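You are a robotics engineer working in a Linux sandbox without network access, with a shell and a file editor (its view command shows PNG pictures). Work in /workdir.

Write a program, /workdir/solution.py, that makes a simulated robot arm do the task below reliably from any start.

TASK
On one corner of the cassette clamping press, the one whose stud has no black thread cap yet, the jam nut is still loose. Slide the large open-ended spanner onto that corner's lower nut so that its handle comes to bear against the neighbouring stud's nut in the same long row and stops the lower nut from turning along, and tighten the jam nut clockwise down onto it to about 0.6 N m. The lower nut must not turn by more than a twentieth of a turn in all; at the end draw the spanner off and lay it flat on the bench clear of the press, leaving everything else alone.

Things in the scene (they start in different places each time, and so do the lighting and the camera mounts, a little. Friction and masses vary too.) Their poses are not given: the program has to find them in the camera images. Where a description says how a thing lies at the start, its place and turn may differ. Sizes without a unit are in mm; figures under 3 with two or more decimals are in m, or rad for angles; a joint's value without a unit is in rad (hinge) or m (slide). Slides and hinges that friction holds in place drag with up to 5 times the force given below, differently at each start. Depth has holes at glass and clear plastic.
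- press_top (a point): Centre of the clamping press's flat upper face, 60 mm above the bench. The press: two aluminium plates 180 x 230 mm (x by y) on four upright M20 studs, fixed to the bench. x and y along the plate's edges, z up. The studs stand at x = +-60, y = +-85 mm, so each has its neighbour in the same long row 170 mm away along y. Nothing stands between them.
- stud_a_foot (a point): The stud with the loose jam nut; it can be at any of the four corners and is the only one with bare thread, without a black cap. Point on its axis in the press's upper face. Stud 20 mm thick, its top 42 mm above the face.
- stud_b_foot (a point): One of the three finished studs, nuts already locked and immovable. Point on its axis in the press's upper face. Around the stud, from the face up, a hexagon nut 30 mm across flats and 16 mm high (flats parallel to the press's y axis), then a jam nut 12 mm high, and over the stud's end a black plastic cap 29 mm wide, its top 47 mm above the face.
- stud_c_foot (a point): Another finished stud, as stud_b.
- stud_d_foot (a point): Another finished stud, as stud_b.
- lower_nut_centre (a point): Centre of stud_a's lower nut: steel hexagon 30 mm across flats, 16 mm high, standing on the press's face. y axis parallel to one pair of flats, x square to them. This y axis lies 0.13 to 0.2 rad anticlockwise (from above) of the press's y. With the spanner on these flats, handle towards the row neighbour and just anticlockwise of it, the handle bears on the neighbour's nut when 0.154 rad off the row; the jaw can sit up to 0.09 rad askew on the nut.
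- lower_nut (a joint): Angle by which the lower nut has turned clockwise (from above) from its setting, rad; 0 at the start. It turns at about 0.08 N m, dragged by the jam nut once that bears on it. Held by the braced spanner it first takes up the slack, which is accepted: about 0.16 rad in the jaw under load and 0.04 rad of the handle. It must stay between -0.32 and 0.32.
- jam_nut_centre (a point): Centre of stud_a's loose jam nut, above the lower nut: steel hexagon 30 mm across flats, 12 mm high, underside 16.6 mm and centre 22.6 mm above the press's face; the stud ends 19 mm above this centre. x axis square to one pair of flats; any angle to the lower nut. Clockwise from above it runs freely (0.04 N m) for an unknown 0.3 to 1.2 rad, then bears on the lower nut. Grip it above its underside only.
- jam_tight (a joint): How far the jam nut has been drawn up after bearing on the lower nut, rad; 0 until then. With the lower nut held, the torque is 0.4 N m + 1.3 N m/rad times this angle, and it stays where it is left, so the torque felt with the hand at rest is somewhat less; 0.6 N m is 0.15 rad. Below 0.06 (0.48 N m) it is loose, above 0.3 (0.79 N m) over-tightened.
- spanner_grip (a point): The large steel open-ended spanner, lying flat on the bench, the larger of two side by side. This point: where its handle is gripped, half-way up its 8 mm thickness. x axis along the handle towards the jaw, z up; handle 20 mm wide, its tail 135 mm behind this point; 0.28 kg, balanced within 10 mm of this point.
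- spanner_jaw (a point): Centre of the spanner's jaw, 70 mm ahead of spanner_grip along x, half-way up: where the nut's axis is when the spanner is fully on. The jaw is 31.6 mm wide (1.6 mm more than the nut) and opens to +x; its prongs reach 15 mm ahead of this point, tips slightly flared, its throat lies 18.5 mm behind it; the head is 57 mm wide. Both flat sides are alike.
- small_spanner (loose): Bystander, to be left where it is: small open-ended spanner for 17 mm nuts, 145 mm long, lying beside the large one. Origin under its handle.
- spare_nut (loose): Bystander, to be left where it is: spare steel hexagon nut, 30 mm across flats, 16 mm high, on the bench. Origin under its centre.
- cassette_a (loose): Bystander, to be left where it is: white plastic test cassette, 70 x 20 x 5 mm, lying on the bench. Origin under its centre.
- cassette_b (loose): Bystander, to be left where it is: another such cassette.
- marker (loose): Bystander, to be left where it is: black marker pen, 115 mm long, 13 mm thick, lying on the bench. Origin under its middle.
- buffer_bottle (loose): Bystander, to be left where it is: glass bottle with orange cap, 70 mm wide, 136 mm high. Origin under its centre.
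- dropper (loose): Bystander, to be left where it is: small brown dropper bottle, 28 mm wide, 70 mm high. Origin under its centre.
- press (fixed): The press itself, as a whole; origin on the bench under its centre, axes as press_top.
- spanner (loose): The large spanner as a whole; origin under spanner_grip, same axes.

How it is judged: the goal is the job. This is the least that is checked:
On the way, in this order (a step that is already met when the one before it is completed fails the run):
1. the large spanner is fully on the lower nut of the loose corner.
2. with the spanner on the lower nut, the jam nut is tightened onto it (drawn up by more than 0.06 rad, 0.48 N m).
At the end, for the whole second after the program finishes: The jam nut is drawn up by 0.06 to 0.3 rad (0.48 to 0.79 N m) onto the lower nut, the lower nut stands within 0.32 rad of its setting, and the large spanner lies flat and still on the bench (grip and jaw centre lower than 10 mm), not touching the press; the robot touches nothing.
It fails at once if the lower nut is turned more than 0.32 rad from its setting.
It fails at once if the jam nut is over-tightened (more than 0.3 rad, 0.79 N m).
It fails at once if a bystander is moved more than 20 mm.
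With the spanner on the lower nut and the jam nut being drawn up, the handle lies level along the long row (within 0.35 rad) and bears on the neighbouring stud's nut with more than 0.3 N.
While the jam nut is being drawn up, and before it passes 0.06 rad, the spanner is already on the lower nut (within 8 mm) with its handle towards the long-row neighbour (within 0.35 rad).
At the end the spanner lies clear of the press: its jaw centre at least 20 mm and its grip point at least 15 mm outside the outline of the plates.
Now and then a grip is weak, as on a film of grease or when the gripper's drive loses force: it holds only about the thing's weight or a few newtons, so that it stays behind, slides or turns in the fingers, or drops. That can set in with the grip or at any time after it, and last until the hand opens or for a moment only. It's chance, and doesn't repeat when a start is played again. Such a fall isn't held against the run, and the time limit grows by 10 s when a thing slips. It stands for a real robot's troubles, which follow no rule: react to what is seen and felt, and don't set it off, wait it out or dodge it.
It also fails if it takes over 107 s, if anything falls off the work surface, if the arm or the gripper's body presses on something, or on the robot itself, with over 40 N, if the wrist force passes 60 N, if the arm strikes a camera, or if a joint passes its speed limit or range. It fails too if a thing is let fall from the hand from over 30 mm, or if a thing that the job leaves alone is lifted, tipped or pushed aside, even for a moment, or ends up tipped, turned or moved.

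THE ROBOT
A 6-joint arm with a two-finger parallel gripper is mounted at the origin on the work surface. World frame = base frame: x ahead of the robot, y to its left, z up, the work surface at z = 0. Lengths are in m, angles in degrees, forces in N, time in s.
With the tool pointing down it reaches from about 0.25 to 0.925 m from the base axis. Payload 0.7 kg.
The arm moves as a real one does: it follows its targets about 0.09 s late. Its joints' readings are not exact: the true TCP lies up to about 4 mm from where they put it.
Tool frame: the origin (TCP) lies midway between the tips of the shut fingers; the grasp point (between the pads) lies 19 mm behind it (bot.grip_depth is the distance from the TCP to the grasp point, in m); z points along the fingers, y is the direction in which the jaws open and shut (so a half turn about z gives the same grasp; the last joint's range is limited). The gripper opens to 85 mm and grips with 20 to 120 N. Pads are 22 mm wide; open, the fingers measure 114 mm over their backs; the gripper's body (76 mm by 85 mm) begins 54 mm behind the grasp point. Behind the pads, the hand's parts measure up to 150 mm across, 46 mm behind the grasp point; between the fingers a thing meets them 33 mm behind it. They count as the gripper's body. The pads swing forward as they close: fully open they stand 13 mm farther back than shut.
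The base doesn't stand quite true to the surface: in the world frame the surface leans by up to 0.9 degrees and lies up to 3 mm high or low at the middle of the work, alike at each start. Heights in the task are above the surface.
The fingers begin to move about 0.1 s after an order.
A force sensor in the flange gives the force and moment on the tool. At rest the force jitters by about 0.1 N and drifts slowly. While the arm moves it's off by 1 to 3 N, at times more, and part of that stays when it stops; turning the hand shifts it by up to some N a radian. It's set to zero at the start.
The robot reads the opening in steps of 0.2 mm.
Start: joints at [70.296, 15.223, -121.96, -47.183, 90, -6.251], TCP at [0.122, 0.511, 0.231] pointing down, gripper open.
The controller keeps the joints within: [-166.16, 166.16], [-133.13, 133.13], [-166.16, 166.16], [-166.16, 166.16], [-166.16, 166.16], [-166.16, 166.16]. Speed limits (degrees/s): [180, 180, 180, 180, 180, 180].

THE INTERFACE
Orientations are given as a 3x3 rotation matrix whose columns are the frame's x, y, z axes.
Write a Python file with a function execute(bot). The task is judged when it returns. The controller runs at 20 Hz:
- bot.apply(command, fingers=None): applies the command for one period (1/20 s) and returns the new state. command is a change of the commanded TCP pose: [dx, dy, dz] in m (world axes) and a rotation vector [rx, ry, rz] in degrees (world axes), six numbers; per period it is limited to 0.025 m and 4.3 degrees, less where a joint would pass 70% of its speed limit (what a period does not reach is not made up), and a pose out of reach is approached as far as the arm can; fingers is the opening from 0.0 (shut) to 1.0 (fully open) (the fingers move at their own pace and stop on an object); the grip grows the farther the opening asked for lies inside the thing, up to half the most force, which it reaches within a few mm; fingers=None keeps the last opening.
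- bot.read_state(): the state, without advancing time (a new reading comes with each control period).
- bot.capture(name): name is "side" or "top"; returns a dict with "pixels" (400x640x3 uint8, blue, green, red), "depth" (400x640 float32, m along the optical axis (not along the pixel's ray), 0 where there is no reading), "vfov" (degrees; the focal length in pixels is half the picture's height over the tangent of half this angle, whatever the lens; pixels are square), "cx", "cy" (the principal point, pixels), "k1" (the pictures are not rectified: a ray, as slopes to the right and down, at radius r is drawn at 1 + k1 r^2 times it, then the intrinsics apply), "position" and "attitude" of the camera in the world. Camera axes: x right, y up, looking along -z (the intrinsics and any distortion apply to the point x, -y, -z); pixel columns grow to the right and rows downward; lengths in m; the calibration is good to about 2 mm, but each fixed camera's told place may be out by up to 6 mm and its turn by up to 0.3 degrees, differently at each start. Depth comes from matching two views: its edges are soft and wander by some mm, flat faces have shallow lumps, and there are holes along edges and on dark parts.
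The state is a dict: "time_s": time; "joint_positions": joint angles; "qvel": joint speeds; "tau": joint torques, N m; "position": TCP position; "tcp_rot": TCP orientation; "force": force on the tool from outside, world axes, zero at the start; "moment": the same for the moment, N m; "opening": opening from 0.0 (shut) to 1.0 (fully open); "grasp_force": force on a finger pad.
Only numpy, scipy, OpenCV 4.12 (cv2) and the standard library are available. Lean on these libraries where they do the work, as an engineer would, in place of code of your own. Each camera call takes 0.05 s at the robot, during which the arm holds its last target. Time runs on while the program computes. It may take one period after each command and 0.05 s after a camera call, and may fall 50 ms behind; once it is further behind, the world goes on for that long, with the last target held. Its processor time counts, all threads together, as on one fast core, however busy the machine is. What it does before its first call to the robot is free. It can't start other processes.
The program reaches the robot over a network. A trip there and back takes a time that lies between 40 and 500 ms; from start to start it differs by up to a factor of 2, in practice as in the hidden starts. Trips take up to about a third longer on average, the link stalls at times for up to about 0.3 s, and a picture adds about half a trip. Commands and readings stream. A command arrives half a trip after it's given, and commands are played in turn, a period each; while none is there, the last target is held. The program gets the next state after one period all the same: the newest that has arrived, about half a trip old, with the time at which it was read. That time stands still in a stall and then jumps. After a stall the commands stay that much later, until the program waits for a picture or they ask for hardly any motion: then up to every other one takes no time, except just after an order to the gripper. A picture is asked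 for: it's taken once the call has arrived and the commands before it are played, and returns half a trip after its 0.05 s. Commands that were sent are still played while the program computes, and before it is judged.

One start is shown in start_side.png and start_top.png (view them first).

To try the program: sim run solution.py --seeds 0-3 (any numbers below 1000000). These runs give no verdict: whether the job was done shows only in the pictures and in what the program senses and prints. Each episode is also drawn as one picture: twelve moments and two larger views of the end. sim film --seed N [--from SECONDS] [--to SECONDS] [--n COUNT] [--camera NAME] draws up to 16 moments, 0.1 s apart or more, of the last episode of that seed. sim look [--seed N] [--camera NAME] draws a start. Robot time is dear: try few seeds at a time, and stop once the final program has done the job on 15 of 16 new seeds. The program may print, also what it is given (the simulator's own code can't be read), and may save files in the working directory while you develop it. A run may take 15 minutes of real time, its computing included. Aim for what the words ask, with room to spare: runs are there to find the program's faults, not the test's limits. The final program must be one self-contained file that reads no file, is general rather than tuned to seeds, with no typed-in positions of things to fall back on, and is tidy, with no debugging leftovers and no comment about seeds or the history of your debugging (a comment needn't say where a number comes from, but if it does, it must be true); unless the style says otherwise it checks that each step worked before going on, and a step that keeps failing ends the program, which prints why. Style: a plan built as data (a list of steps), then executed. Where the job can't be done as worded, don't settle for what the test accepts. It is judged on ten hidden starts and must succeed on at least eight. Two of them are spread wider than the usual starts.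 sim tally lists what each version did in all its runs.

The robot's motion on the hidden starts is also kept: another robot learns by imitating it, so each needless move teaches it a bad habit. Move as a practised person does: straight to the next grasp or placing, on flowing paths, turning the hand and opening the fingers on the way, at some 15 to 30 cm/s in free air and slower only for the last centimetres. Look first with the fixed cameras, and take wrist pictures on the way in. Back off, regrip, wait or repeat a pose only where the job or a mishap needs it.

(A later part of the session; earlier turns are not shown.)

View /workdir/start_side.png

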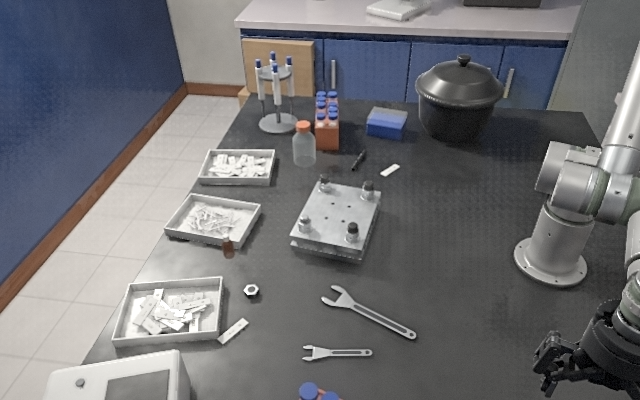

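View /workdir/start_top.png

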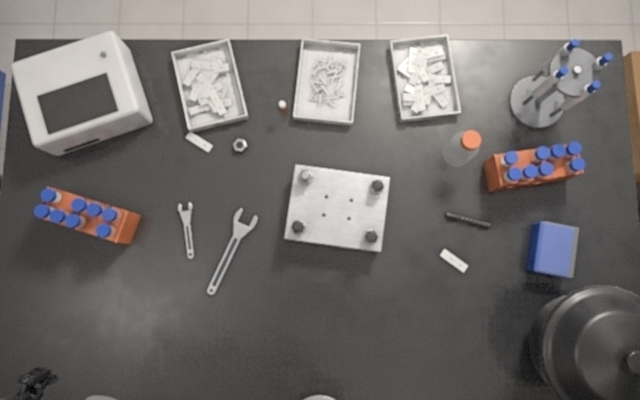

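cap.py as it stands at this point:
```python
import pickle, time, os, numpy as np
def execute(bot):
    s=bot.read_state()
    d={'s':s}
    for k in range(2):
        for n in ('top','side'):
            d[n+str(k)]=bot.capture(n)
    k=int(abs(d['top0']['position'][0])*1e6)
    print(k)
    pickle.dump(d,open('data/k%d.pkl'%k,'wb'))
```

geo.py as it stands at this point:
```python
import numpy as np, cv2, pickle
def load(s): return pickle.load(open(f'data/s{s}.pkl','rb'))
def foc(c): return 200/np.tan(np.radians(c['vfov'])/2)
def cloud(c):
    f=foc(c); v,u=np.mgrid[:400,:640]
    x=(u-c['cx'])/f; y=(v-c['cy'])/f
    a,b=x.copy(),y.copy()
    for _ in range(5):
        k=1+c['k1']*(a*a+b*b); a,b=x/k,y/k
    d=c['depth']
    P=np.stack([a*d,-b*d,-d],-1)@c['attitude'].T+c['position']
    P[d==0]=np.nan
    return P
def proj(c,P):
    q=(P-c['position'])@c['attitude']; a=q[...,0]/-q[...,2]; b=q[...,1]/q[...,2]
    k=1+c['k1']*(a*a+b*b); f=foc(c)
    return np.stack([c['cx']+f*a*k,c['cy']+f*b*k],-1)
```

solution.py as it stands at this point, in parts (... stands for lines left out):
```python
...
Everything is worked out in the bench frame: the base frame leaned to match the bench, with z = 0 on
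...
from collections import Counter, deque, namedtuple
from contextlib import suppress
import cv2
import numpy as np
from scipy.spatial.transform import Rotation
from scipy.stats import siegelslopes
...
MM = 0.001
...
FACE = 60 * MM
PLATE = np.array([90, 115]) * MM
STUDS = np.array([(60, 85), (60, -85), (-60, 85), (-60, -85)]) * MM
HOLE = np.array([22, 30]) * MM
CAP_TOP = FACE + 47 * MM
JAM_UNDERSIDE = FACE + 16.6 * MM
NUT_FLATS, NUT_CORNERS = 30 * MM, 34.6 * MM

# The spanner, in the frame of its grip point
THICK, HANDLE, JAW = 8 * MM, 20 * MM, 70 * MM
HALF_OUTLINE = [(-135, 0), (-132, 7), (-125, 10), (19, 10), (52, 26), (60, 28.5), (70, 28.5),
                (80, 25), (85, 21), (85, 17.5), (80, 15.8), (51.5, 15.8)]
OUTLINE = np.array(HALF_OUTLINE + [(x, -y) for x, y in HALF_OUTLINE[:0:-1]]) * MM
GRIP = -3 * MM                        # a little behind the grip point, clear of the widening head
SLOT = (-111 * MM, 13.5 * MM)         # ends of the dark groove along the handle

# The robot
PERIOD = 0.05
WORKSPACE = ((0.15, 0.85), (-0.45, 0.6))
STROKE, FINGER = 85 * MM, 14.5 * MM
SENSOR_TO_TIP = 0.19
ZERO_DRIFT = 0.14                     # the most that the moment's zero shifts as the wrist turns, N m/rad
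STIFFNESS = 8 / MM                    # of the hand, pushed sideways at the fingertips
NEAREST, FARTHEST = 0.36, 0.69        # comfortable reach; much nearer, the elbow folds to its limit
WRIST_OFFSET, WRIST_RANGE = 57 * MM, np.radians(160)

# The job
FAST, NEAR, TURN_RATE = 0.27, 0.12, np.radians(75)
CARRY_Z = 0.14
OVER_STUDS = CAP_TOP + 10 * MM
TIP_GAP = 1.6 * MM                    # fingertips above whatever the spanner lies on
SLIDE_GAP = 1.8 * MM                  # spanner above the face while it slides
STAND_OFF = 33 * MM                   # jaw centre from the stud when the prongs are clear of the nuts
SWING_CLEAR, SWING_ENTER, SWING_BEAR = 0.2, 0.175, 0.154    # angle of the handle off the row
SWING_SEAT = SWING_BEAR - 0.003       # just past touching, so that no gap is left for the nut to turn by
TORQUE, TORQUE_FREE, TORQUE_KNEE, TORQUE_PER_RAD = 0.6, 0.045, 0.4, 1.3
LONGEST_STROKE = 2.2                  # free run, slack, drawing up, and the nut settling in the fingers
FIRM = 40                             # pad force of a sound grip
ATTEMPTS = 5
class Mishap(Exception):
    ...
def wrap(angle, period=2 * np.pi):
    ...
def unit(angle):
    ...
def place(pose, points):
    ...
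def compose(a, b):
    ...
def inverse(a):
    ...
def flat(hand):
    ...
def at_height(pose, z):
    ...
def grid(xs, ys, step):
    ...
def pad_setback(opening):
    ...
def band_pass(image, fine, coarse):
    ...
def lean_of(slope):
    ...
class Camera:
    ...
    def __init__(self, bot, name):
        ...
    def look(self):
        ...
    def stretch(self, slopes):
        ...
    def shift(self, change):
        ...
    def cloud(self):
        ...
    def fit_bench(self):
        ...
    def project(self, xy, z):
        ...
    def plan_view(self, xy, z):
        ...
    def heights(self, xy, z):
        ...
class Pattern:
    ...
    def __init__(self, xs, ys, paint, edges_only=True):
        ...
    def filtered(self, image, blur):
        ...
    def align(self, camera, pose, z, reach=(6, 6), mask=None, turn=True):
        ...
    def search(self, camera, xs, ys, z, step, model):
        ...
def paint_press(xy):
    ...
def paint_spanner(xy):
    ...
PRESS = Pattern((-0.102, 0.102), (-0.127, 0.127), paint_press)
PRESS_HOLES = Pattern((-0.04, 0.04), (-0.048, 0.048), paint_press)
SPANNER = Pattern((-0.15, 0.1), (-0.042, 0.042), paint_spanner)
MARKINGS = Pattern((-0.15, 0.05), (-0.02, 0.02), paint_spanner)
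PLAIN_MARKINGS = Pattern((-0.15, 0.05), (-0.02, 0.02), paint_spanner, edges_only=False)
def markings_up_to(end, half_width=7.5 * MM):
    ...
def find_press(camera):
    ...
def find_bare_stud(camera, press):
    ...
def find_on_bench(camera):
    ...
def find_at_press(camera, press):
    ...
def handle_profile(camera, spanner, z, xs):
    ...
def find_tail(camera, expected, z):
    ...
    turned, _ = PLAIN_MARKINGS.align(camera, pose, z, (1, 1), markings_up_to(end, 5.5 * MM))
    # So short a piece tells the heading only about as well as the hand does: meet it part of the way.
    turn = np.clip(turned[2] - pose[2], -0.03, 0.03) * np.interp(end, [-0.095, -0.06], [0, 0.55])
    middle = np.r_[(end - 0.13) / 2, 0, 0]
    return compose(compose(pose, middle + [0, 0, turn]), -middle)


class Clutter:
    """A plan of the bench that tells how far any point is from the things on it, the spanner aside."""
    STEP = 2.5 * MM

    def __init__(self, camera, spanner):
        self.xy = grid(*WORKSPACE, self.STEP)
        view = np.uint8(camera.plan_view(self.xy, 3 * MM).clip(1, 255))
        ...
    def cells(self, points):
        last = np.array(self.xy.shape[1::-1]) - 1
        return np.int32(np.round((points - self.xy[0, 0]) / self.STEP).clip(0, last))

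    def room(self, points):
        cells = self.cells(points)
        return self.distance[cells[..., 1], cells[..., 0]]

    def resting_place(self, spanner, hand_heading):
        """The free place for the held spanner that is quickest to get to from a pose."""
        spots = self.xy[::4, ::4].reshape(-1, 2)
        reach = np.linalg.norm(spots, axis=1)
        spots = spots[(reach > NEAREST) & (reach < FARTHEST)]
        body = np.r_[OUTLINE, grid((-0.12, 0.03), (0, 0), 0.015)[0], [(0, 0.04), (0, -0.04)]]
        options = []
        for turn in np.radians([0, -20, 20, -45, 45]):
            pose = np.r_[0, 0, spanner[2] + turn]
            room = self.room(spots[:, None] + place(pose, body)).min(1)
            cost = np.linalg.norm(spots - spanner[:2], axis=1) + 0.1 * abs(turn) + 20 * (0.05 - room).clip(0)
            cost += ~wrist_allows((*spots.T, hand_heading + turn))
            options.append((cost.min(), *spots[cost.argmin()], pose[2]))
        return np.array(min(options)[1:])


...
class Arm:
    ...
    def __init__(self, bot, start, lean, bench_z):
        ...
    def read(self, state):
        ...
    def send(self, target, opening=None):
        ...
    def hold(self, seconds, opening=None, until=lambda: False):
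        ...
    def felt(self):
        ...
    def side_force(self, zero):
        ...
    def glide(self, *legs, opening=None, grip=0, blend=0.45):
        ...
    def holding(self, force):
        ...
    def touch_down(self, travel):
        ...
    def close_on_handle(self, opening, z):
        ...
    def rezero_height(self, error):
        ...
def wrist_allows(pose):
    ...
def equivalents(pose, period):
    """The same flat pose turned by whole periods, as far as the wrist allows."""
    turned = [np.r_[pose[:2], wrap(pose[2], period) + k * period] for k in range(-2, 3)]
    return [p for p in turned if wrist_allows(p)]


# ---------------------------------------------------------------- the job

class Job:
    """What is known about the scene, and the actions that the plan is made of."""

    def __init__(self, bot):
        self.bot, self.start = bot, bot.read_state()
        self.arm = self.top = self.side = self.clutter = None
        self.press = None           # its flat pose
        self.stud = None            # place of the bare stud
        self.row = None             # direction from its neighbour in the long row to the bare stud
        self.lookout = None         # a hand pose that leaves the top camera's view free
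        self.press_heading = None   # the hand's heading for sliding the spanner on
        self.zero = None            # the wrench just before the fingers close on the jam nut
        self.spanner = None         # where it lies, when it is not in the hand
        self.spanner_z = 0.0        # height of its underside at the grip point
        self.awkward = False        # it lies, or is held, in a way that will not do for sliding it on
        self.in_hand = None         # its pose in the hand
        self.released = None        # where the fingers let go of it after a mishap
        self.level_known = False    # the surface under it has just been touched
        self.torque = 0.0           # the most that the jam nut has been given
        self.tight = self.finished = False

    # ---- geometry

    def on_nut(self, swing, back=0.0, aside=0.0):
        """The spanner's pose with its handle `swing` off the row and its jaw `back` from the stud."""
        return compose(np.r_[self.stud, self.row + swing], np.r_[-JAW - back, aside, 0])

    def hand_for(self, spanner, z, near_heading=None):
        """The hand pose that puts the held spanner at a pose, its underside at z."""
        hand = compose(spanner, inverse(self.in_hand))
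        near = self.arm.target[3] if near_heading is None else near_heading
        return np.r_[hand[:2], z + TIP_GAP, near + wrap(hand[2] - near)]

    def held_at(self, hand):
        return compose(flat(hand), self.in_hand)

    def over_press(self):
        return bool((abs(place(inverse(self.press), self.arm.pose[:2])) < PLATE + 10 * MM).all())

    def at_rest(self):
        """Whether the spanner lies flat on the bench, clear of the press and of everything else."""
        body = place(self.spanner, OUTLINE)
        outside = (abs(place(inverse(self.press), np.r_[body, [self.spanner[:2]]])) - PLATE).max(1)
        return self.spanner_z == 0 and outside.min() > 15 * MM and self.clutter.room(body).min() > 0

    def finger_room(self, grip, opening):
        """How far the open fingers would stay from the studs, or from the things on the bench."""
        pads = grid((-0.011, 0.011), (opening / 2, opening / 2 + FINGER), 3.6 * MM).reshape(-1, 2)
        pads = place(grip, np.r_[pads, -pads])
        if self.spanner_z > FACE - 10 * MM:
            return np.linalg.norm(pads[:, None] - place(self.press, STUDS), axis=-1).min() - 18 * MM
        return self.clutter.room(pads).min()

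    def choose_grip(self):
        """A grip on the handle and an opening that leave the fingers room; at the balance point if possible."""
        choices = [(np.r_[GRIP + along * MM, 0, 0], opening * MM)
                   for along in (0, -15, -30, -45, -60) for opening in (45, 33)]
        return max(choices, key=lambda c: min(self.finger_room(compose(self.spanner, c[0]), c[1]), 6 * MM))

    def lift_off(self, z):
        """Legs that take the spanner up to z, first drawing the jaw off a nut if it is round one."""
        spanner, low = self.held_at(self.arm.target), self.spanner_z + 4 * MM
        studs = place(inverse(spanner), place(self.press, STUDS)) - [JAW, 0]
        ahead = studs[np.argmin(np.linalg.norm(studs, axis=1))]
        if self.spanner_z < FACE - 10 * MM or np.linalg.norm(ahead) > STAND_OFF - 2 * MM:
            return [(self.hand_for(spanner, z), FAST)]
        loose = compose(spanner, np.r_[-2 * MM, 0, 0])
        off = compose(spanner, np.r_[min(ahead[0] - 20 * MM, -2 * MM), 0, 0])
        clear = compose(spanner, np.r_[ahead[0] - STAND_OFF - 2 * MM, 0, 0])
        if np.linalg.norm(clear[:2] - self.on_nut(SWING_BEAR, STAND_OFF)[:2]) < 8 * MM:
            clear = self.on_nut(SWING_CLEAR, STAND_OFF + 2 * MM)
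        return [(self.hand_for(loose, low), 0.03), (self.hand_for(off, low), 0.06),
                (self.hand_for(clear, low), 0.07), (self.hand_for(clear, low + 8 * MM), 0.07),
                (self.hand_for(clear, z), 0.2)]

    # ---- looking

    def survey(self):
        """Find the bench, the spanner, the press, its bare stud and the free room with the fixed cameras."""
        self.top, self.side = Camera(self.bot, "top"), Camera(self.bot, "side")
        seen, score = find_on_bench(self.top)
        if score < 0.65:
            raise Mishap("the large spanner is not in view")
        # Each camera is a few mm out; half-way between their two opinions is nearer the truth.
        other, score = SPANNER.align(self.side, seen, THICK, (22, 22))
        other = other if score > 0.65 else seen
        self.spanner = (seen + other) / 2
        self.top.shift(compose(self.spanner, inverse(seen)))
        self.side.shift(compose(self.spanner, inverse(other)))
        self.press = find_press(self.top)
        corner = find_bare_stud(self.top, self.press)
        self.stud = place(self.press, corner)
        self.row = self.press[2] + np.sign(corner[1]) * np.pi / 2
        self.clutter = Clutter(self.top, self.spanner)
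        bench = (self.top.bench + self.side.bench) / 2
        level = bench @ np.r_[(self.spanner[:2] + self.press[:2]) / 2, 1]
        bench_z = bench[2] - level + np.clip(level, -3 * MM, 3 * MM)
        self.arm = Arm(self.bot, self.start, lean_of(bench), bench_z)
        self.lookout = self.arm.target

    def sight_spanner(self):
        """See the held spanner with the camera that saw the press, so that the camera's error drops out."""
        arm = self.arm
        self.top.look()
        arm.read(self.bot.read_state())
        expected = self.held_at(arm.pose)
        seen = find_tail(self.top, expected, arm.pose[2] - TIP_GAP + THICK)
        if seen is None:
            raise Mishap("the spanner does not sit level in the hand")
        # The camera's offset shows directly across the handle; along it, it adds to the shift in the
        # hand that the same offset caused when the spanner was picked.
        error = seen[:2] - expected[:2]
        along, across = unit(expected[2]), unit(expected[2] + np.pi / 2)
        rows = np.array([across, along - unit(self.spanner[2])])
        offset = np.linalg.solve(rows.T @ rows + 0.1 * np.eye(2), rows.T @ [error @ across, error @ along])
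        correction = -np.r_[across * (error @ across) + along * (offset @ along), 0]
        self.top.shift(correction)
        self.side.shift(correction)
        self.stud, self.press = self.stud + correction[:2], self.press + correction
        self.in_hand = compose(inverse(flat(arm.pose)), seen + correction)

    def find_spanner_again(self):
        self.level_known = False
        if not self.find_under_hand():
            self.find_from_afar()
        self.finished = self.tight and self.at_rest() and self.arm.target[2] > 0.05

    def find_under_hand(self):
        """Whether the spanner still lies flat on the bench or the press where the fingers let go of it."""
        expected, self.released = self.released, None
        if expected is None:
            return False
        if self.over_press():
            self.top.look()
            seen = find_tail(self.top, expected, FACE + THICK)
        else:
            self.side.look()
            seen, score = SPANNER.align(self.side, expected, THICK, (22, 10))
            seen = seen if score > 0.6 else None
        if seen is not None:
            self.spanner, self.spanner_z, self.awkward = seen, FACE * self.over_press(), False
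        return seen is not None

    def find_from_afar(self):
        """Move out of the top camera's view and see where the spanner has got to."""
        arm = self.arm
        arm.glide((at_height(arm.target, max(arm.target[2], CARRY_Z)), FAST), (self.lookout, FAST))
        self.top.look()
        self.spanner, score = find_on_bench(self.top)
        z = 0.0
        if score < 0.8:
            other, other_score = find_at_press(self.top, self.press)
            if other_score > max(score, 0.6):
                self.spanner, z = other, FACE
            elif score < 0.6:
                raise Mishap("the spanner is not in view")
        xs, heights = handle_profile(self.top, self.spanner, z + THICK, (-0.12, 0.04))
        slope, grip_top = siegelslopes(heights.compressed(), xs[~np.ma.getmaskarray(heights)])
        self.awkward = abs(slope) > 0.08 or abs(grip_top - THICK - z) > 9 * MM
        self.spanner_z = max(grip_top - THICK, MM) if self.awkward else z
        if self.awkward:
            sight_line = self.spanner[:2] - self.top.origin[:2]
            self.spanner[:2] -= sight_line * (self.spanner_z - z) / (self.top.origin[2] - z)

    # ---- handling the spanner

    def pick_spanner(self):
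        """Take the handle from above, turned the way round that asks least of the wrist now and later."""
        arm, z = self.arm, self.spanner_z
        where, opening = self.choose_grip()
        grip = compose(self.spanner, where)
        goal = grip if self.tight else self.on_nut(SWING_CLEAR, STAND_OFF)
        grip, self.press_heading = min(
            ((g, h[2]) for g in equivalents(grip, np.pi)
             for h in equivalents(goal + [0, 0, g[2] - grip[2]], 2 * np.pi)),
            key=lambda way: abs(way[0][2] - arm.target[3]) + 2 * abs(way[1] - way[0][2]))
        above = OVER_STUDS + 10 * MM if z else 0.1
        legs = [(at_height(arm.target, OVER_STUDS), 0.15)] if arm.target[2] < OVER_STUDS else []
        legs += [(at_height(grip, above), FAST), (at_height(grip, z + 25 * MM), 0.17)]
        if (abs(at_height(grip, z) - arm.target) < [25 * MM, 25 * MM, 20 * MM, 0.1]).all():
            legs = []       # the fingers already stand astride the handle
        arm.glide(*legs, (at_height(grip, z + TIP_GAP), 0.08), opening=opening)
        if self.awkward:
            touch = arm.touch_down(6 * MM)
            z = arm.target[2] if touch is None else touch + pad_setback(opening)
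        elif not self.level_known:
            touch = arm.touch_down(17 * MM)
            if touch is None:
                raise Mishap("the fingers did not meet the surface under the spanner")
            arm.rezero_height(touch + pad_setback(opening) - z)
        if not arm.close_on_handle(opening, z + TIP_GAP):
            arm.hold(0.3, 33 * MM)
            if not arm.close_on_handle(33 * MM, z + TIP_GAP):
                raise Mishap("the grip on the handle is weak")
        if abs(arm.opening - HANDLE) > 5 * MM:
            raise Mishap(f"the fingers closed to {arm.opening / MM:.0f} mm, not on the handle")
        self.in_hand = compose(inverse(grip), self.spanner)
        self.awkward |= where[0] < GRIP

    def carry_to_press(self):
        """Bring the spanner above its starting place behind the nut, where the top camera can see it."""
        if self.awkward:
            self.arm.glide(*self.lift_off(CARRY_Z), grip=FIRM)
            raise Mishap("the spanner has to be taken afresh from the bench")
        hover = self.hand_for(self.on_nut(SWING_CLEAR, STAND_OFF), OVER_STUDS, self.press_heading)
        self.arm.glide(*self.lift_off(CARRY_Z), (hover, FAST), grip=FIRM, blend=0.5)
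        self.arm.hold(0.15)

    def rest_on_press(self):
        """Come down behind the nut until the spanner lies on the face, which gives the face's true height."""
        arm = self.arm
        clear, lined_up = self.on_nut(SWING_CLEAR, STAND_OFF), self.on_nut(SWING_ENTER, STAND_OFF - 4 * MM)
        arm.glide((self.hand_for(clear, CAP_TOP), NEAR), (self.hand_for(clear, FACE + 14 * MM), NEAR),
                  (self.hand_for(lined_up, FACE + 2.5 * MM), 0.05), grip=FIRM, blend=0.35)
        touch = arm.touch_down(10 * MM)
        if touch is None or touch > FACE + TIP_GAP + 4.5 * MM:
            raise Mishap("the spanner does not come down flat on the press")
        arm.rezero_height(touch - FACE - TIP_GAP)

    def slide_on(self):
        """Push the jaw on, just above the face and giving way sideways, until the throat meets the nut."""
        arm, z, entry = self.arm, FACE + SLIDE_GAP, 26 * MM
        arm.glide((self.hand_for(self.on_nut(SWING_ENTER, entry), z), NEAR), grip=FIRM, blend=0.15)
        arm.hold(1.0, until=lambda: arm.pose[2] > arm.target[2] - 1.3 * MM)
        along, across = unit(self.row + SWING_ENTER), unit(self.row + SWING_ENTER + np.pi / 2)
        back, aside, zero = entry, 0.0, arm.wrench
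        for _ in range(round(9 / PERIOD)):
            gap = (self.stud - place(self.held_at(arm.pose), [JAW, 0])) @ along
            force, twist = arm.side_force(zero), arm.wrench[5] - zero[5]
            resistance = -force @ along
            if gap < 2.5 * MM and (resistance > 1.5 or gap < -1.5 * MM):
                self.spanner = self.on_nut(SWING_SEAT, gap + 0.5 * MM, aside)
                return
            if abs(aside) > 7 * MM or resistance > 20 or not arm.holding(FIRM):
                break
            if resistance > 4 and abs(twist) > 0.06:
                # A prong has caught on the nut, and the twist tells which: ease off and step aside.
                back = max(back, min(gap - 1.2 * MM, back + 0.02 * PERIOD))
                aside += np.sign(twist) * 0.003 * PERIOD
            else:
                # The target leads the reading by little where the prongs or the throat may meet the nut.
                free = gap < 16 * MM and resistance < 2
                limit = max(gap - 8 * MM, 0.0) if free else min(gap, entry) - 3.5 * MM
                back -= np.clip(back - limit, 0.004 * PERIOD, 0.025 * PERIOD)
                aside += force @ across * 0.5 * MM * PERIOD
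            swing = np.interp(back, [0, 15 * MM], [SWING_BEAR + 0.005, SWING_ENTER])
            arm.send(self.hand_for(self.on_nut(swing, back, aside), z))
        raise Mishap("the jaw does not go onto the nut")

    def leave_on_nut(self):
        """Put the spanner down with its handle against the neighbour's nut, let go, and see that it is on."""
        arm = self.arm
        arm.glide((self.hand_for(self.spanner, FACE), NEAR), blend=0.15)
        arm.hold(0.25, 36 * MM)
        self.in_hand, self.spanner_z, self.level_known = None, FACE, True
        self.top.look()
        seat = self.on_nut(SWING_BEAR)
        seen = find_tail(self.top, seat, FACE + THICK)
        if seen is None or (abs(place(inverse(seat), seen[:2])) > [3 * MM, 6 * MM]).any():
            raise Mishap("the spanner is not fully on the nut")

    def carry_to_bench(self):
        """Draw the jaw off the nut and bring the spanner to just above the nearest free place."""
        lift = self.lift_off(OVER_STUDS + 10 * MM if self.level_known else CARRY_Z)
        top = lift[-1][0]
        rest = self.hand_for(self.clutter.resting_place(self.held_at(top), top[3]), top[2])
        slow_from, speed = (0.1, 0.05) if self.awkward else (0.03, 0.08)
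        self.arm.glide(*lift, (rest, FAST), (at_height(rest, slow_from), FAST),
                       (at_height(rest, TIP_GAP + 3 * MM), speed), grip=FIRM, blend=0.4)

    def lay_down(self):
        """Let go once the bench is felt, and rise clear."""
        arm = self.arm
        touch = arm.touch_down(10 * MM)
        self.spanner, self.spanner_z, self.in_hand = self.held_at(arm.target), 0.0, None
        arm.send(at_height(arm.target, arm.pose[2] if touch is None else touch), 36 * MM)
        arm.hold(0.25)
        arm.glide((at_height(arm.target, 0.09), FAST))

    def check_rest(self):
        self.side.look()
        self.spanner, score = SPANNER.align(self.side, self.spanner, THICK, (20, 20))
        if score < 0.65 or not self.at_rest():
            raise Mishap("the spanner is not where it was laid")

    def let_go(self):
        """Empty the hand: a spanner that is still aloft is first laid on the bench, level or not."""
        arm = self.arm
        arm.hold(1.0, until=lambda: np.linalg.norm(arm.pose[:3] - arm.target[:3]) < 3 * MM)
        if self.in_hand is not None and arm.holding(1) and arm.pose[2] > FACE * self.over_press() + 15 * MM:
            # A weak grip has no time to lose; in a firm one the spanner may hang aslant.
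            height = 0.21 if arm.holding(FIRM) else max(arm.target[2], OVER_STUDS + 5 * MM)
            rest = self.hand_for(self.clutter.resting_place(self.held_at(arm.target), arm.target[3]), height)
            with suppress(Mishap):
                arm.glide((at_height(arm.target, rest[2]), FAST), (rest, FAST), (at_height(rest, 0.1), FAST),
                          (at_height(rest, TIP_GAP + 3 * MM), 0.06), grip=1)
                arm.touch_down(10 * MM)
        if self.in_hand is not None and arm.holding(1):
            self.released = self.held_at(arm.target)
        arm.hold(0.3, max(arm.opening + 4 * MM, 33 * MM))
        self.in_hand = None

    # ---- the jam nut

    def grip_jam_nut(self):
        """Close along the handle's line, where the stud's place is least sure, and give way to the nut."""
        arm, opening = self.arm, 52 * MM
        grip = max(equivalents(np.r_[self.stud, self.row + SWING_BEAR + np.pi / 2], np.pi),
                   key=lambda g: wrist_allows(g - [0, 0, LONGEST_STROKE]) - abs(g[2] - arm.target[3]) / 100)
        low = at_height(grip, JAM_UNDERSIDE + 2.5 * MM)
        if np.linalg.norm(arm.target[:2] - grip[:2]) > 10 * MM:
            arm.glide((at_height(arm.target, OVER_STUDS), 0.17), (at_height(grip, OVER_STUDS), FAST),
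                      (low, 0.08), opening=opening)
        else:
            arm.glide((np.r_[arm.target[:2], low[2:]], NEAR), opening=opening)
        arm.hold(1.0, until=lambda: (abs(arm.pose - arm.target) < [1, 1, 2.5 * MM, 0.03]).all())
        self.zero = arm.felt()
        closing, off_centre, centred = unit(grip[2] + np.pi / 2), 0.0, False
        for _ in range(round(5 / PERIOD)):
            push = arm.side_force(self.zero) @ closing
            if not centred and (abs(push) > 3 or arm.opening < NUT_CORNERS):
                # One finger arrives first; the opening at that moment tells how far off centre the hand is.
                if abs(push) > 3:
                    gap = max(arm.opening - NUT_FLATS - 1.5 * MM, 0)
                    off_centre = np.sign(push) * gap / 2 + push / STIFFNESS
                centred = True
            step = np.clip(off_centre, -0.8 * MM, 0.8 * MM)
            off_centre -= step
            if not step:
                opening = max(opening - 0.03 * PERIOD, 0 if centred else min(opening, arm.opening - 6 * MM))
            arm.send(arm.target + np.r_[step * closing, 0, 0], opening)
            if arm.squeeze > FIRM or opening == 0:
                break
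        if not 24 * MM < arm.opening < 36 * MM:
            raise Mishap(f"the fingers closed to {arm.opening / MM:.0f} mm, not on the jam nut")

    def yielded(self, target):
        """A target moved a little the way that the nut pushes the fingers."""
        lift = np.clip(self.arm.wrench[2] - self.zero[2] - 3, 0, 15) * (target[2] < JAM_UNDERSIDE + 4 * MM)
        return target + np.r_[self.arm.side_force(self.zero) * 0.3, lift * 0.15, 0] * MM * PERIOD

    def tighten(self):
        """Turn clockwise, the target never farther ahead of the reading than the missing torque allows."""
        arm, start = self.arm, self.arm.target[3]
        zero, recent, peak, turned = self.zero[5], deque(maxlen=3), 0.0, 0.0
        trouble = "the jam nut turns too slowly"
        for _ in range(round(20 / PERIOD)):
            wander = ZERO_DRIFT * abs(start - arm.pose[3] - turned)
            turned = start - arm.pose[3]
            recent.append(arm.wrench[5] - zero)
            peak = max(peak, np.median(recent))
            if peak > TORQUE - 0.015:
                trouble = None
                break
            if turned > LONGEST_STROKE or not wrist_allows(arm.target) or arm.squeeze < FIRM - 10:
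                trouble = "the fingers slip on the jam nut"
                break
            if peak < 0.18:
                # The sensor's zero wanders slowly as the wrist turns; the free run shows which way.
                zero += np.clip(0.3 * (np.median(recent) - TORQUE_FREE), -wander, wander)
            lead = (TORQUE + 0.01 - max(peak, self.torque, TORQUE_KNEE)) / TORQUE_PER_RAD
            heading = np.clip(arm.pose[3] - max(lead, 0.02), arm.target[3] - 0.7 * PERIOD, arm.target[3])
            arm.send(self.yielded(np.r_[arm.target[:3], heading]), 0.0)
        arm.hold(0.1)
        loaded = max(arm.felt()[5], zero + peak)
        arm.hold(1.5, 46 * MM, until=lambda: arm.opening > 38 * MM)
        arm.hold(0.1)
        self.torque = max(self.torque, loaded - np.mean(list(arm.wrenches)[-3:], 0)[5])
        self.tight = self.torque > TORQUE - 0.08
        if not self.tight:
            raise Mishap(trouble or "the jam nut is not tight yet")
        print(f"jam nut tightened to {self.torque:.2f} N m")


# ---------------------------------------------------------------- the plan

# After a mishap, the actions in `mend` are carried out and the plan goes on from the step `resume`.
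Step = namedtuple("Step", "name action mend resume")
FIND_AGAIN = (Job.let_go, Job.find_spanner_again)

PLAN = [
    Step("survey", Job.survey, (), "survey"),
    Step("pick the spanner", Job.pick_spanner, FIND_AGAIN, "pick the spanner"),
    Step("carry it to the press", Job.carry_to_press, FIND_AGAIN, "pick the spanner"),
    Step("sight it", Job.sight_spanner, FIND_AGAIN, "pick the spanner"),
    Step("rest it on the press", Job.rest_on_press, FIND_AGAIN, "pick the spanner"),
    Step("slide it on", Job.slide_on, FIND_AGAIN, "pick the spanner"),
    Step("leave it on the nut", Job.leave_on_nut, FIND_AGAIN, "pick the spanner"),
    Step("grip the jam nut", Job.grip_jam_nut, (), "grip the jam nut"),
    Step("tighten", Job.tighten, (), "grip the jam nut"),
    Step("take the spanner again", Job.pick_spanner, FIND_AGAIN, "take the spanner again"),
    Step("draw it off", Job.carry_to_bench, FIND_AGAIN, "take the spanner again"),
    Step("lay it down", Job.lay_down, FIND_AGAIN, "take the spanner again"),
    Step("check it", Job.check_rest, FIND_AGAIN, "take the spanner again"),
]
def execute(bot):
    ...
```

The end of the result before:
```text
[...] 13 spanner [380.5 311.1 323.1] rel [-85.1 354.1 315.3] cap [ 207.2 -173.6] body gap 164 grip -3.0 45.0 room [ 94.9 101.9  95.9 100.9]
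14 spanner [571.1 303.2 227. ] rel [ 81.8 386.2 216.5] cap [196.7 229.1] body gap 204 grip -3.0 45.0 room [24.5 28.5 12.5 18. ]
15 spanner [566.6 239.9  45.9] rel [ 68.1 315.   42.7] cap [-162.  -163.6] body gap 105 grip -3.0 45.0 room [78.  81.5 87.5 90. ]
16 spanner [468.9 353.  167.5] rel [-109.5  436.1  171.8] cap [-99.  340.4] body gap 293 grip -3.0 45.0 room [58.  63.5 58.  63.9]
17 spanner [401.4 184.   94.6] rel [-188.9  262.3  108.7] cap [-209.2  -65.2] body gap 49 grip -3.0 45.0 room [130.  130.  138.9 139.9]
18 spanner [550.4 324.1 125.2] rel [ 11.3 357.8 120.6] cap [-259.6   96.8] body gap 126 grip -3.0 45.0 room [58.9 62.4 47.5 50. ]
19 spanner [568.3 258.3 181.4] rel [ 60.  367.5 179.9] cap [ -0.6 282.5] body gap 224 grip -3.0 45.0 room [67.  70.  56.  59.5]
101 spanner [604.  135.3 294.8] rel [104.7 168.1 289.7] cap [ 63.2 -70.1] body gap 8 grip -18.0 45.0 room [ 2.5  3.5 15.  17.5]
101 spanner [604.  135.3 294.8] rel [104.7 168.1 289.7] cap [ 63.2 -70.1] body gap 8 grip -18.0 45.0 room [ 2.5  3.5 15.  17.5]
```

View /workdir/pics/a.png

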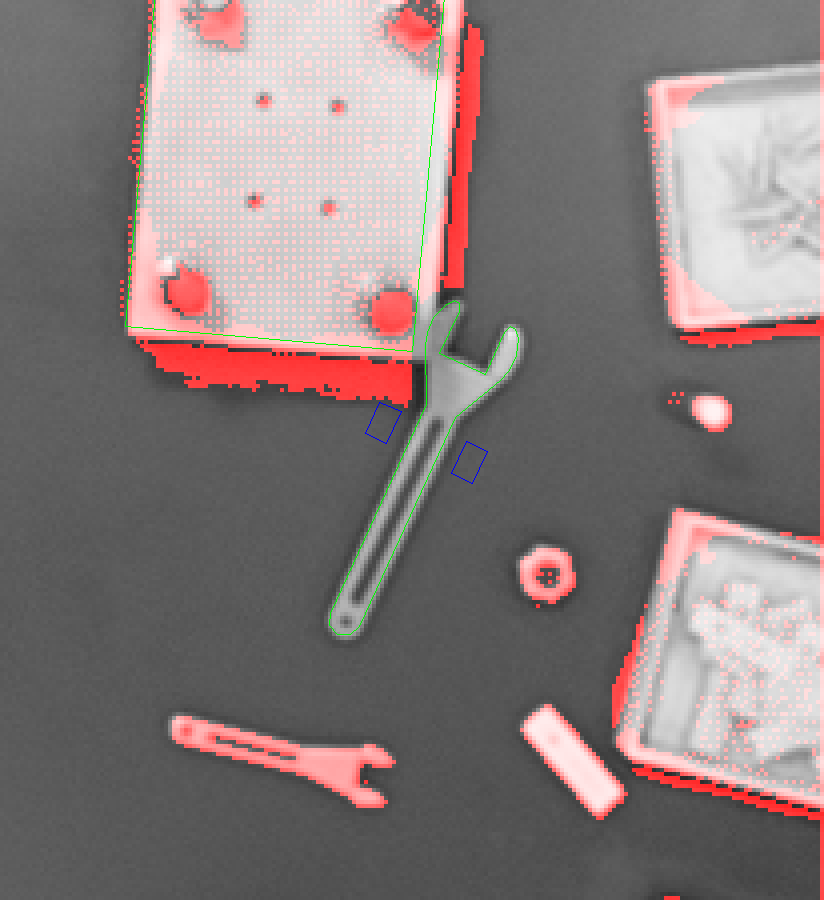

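```bash
cd /workdir && mkdir -p looks && time for s in $(seq 200 279); do p=$(sim look --seed $s --camera top | sed 's/picture: //'); mv $p looks/$s.png; done; python3 - <<'E'
import cv2,numpy as np
for k,r in enumerate((range(200,240),range(240,280))):
    ims=[]
    for s in r:
        im=cv2.imread(f'/workdir/looks/{s}.png')[90:300,130:400].copy();cv2.putText(im,str(s),(3,200),0,.5,(0,255,255));ims.append(im)
    cv2.imwrite(f'/workdir/pics/c{k}.png',np.vstack([np.hstack(ims[i:i+5]) for i in range(0,40,5)]))
E
```

View /workdir/pics/c0.png

View /workdir/pics/c1.png

```text

real	3m38.087s
user	0m2.567s
sys	0m0.608s
```

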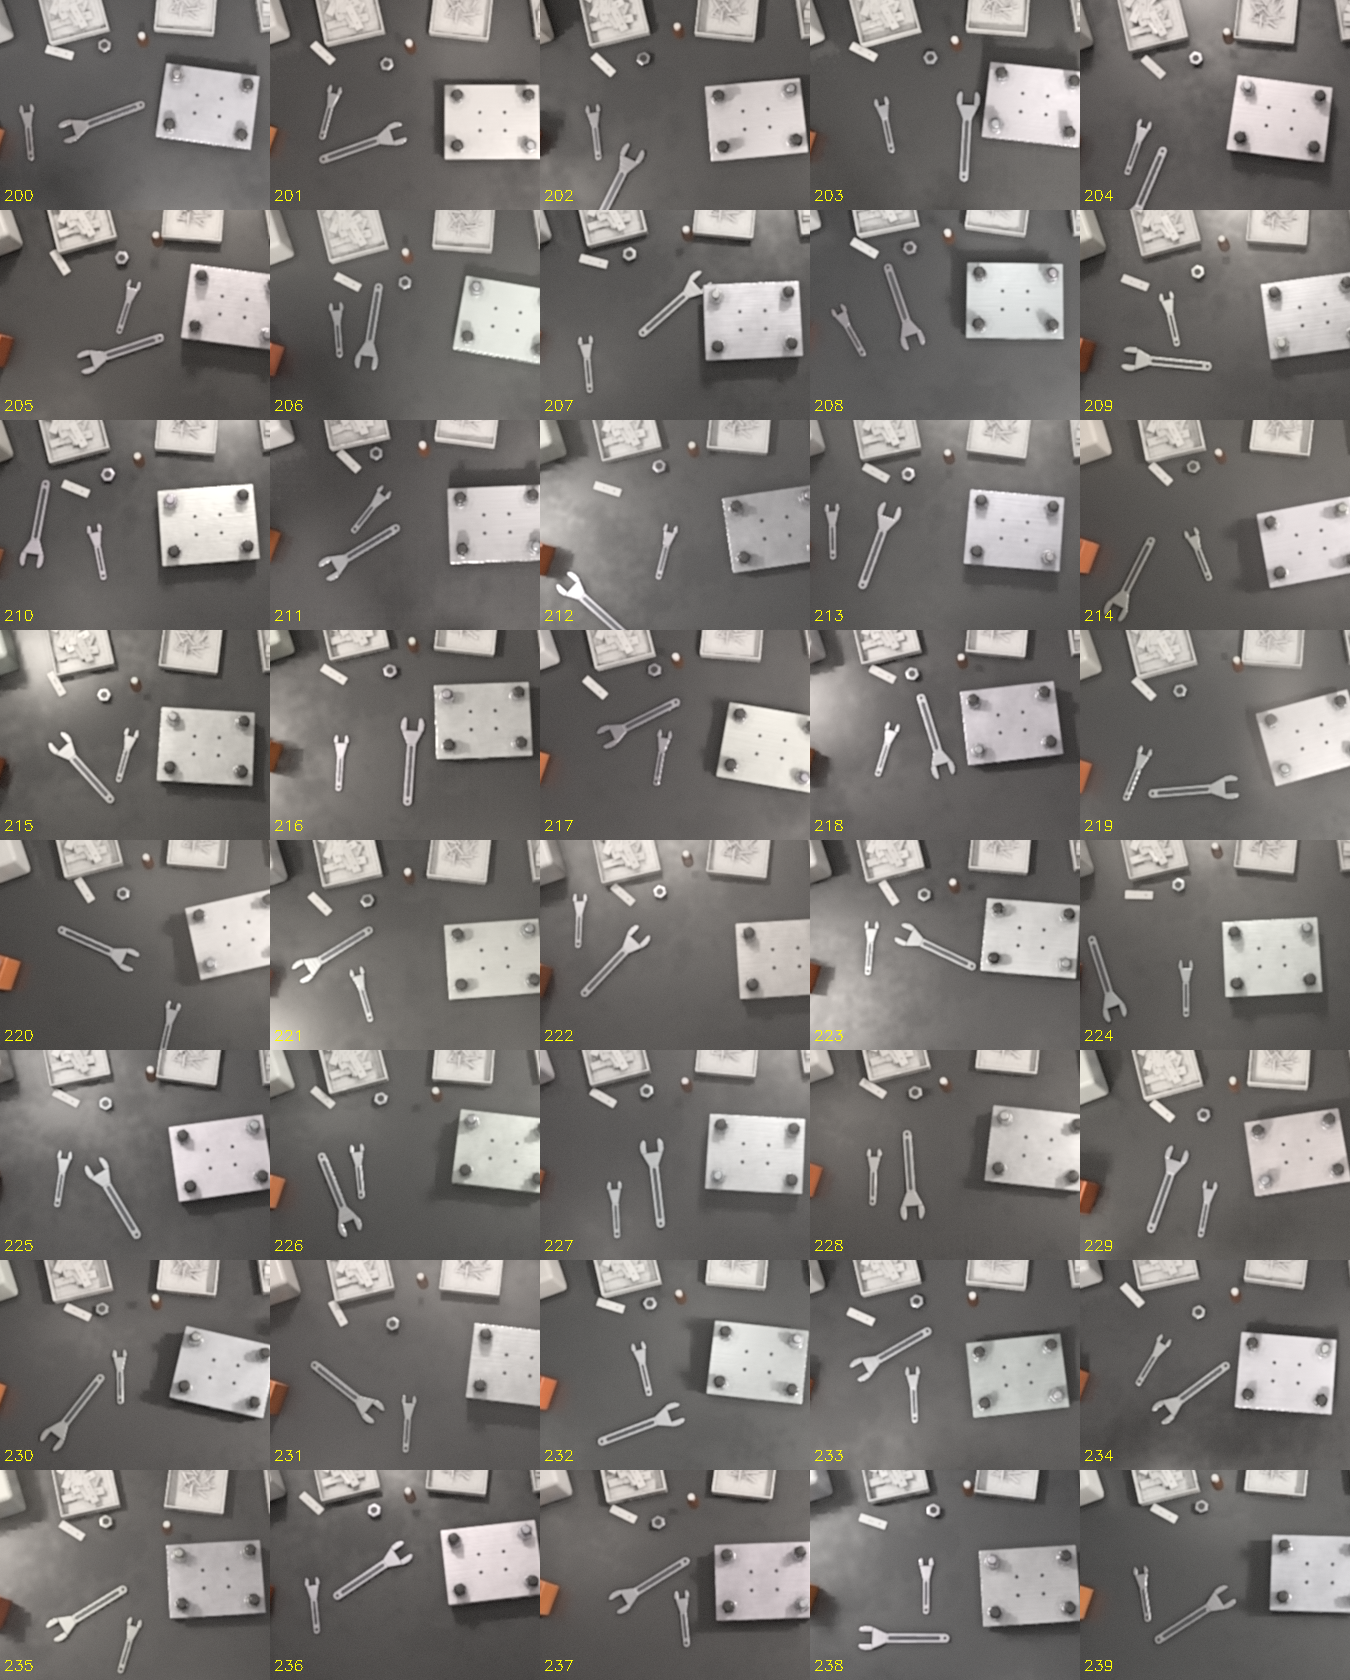

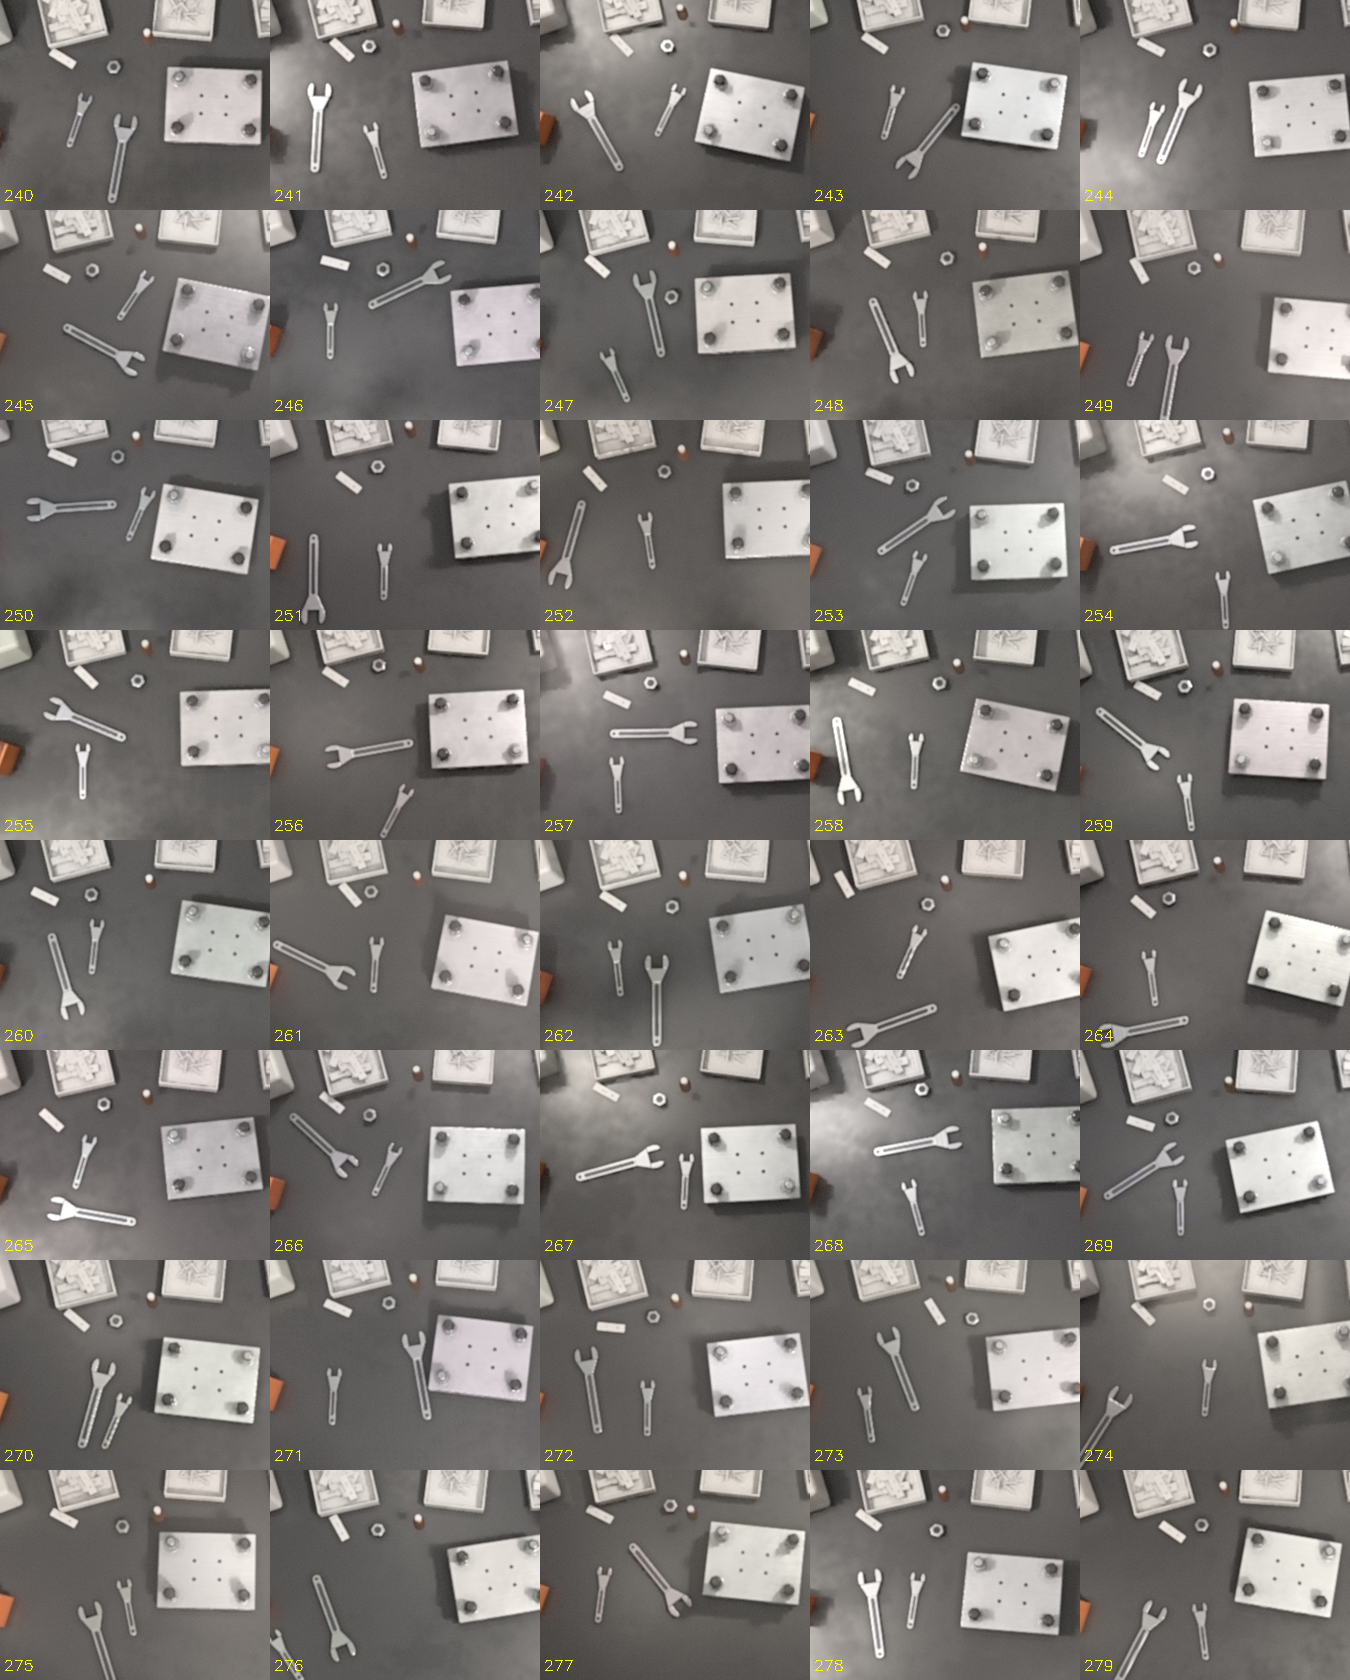

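```bash
cd /workdir && sim run cap.py --seeds 203,207,216,218,271,244,270,247,258,212 > run.log; python3 - <<'E'
import re,os
t=open('/workdir/run.log').read()
for s,k in re.findall(r'seed (\d+): ran.*?printed:\s+(\d+)',t,re.S): os.rename(f'data/k{k}.pkl',f'data/s{s}.pkl');print(s,end=' ')
E
python3 - <<'E'
s=open('/workdir/solution.py').read()
def R(a,b):
    global s
    assert s.count(a)==1,a
    s=s.replace(a,b)
a=s.index('class Clutter:');b=s.index('    def resting_place')
s=s[:a]+'''def hand_outlines(opening):
    """Points on what the hand takes up, seen from above: at its pads, at its links, and higher up."""
    def both_sides(half_length, inner, outer):
        side = np.stack(np.meshgrid(np.linspace(-half_length, half_length, 7), np.linspace(inner, outer, 5)), -1)
        return np.r_[side, -side].reshape(-1, 2)
    return (both_sides(11 * MM, opening / 2, opening / 2 + FINGER),
            both_sides(14 * MM, opening / 2, opening / 2 + 36 * MM),
            np.r_[both_sides(16 * MM, 43 * MM, 67 * MM), both_sides(38 * MM, 0, 43 * MM)])


class Clutter:
    """Plans of the bench that tell how far any point is from the things on it, the spanner aside."""
    STEP = 2.5 * MM
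    LEVELS = (8 * MM, 38 * MM, 68 * MM)     # things taller than these can meet the pads, the links, the body

    def __init__(self, camera, spanner, press):
        self.xy = grid(*WORKSPACE, self.STEP)
        cloud = camera.cloud()
        heights = cv2.medianBlur(np.float32(cloud[..., 2]), 3)
        taken = np.zeros((len(self.LEVELS), *self.xy.shape[:2]), np.uint8)
        for plan, level in zip(taken, self.LEVELS):
            cols, rows = self.cells(cloud[heights > level, :2]).T
            plan[rows, cols] = 1
        # Flat things show by their shade alone; what is dark close to a tall thing is its shadow.
        view = np.uint8(camera.plan_view(self.xy, 3 * MM).clip(1, 255))
        ratio = cv2.blur(view, (2, 2)) / cv2.medianBlur(view, 41)
        taken[0] |= (ratio > 1.25) | ((ratio < 0.72) & (self.distance_to(taken[1]) > 40 * MM))
        own = cv2.fillPoly(np.zeros_like(view), [self.cells(place(spanner, OUTLINE))], 1)
        taken[:, cv2.dilate(own, np.ones((7, 7))) > 0] = 0
        in_press = abs(place(inverse(press), self.xy))
        taken[:2] |= (in_press < PLATE).all(-1)
        taken[2] |= np.linalg.norm(in_press - STUDS[0], axis=-1) < NUT_CORNERS / 2
        taken[0, [0, -1]] = taken[0, :, [0, -1]] = 1
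        self.distances = [self.distance_to(plan) for plan in taken]

    def distance_to(self, taken):
        return cv2.distanceTransform(1 - taken, cv2.DIST_L2, 5) * self.STEP

    def cells(self, points):
        last = np.array(self.xy.shape[1::-1]) - 1
        return np.int32(np.round((points - self.xy[0, 0]) / self.STEP).clip(0, last))

    def room(self, points, level=0):
        cells = self.cells(points)
        return self.distances[level][cells[..., 1], cells[..., 0]]

    def hand_room(self, grip, opening, shifts=np.zeros(2)):
        """Room round the hand with its tips on the bench at a flat pose, moved by each of the shifts."""
        return np.min([self.room(shifts[..., None, :] + place(grip, outline), level).min(-1)
                       for level, outline in enumerate(hand_outlines(opening))], 0)

    def way_out(self, spanner, held):
        """The shortest free pull along the bench after which the hand, now at x = held on the handle,
        can slide up to the balance point; None if there is none."""
        lengths = np.arange(0, 0.16, 5 * MM)
        shifts = unit(np.radians(np.arange(0, 360, 10))).T[:, None] * lengths[:, None]
        grips = [compose(spanner, np.r_[x, 0, 0]) for x in np.linspace(held, GRIP, 6)]
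        on_way = np.minimum(self.room(shifts[..., None, :] + place(spanner, BODY)).min(-1),
                            self.hand_room(grips[0], HANDLE, shifts))
        free = np.minimum.accumulate(on_way, 1) >= min(on_way[0, 0], 2 * ELBOW_ROOM)
        roomy = np.min([self.hand_room(grip, OPENINGS[0], shifts) for grip in grips], 0) > 2 * ELBOW_ROOM
        return min(shifts[free & roomy], key=np.linalg.norm, default=None)

'''+s[b:]
R("body = np.r_[OUTLINE, grid((-0.12, 0.03), (0, 0), 0.015)[0], [(0, 0.04), (0, -0.04)]]","body = np.r_[BODY, [(0, 0.04), (0, -0.04)]]")
R("GRIP = -3 * MM  ","BODY = np.r_[OUTLINE, [(x * MM, y * MM) for x in range(-110, 40, 15) for y in (-10, 10)]]\nGRIP = -3 * MM  ")
R("TIP_GAP = 1.6","OPENINGS = (45 * MM, 33 * MM)         # for taking the handle: with room to spare, and in a tight spot\nELBOW_ROOM = 6 * MM                   # least gap between the hand and anything else\nTIP_GAP = 1.6")
R("Clutter(self.top, self.spanner)","Clutter(self.top, self.spanner, self.press)")
a=s.index('    def finger_room');b=s.index('    def lift_off')
s=s[:a]+'''    def hand_room(self, grip, opening):
        """How far the open hand would stay from the studs, or from the things on the bench."""
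        if self.spanner_z > FACE - 10 * MM:
            pads = place(grip, hand_outlines(opening)[0])
            return np.linalg.norm(pads[:, None] - place(self.press, STUDS), axis=-1).min() - NUT_CORNERS / 2
        return self.clutter.hand_room(grip, opening)

    def choose_grip(self):
        """A grip on the handle and an opening that leave the hand room; at the balance point if possible."""
        choices = [(np.r_[GRIP - back * MM, 0, 0], opening) for back in range(0, 120, 15) for opening in OPENINGS]
        return max(choices, key=lambda c: min(self.hand_room(compose(self.spanner, c[0]), c[1]), ELBOW_ROOM))

'''+s[b:]
R("        above = OVER_STUDS + 10 * MM if z else 0.1\n","")
R("(at_height(grip, above), FAST)","(at_height(grip, OVER_STUDS + 10 * MM), FAST)")
R('''            arm.hold(0.3, 33 * MM)
            if not arm.close_on_handle(33 * MM, z + TIP_GAP):''','''            arm.hold(0.3, OPENINGS[1])
            if not arm.close_on_handle(OPENINGS[1], z + TIP_GAP):''')
R("max(arm.opening + 4 * MM, 33 * MM)","max(arm.opening + 4 * MM, OPENINGS[1])")
R('''        self.awkward |= where[0] < GRIP

''','''        self.held, self.tilted = where[0], self.awkward
        self.awkward |= self.held < GRIP

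    def pull_clear(self):
        """Only if the hand had no room at the balance point: pull the spanner out and move up to that point."""
        if self.held == GRIP or self.tilted or self.spanner_z > 0:
            return
        arm, shift = self.arm, self.clutter.way_out(self.spanner, self.held)
        if shift is None:
            return
        self.spanner = self.spanner + np.r_[shift, 0]
        arm.glide((self.hand_for(self.spanner, MM), NEAR), (self.hand_for(self.spanner, 0), NEAR), grip=FIRM)
        arm.hold(0.3, OPENINGS[0])
        self.in_hand, self.awkward, self.level_known = None, False, True
        balance = at_height(np.r_[place(self.spanner, [GRIP, 0]), arm.target[3]], TIP_GAP)
        arm.glide((balance, NEAR), blend=0.3)
        self.pick_spanner()

''')
R('''    Step("carry it to the press"''','''    Step("pull it clear", Job.pull_clear, FIND_AGAIN, "pick the spanner"),
    Step("carry it to the press"''')
open('/workdir/solution.py','w').write(s)
E
grep -n "awkward" solution.py
```

```text
203 207 216 218 271 244 270 247 258 212 539:        self.awkward = False        # it lies, or is held, in a way that will not do for sliding it on
663:            self.spanner, self.spanner_z, self.awkward = seen, FACE * self.over_press(), False
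681:        self.awkward = abs(slope) > 0.08 or abs(grip_top - THICK - z) > 9 * MM
682:        self.spanner_z = max(grip_top - THICK, MM) if self.awkward else z
683:        if self.awkward:
704:        if self.awkward:
719:        self.held, self.tilted = where[0], self.awkward
720:        self.awkward |= self.held < GRIP
732:        self.in_hand, self.awkward, self.level_known = None, False, True
739:        if self.awkward:
804:        slow_from, speed = (0.1, 0.05) if self.awkward else (0.03, 0.08)
```

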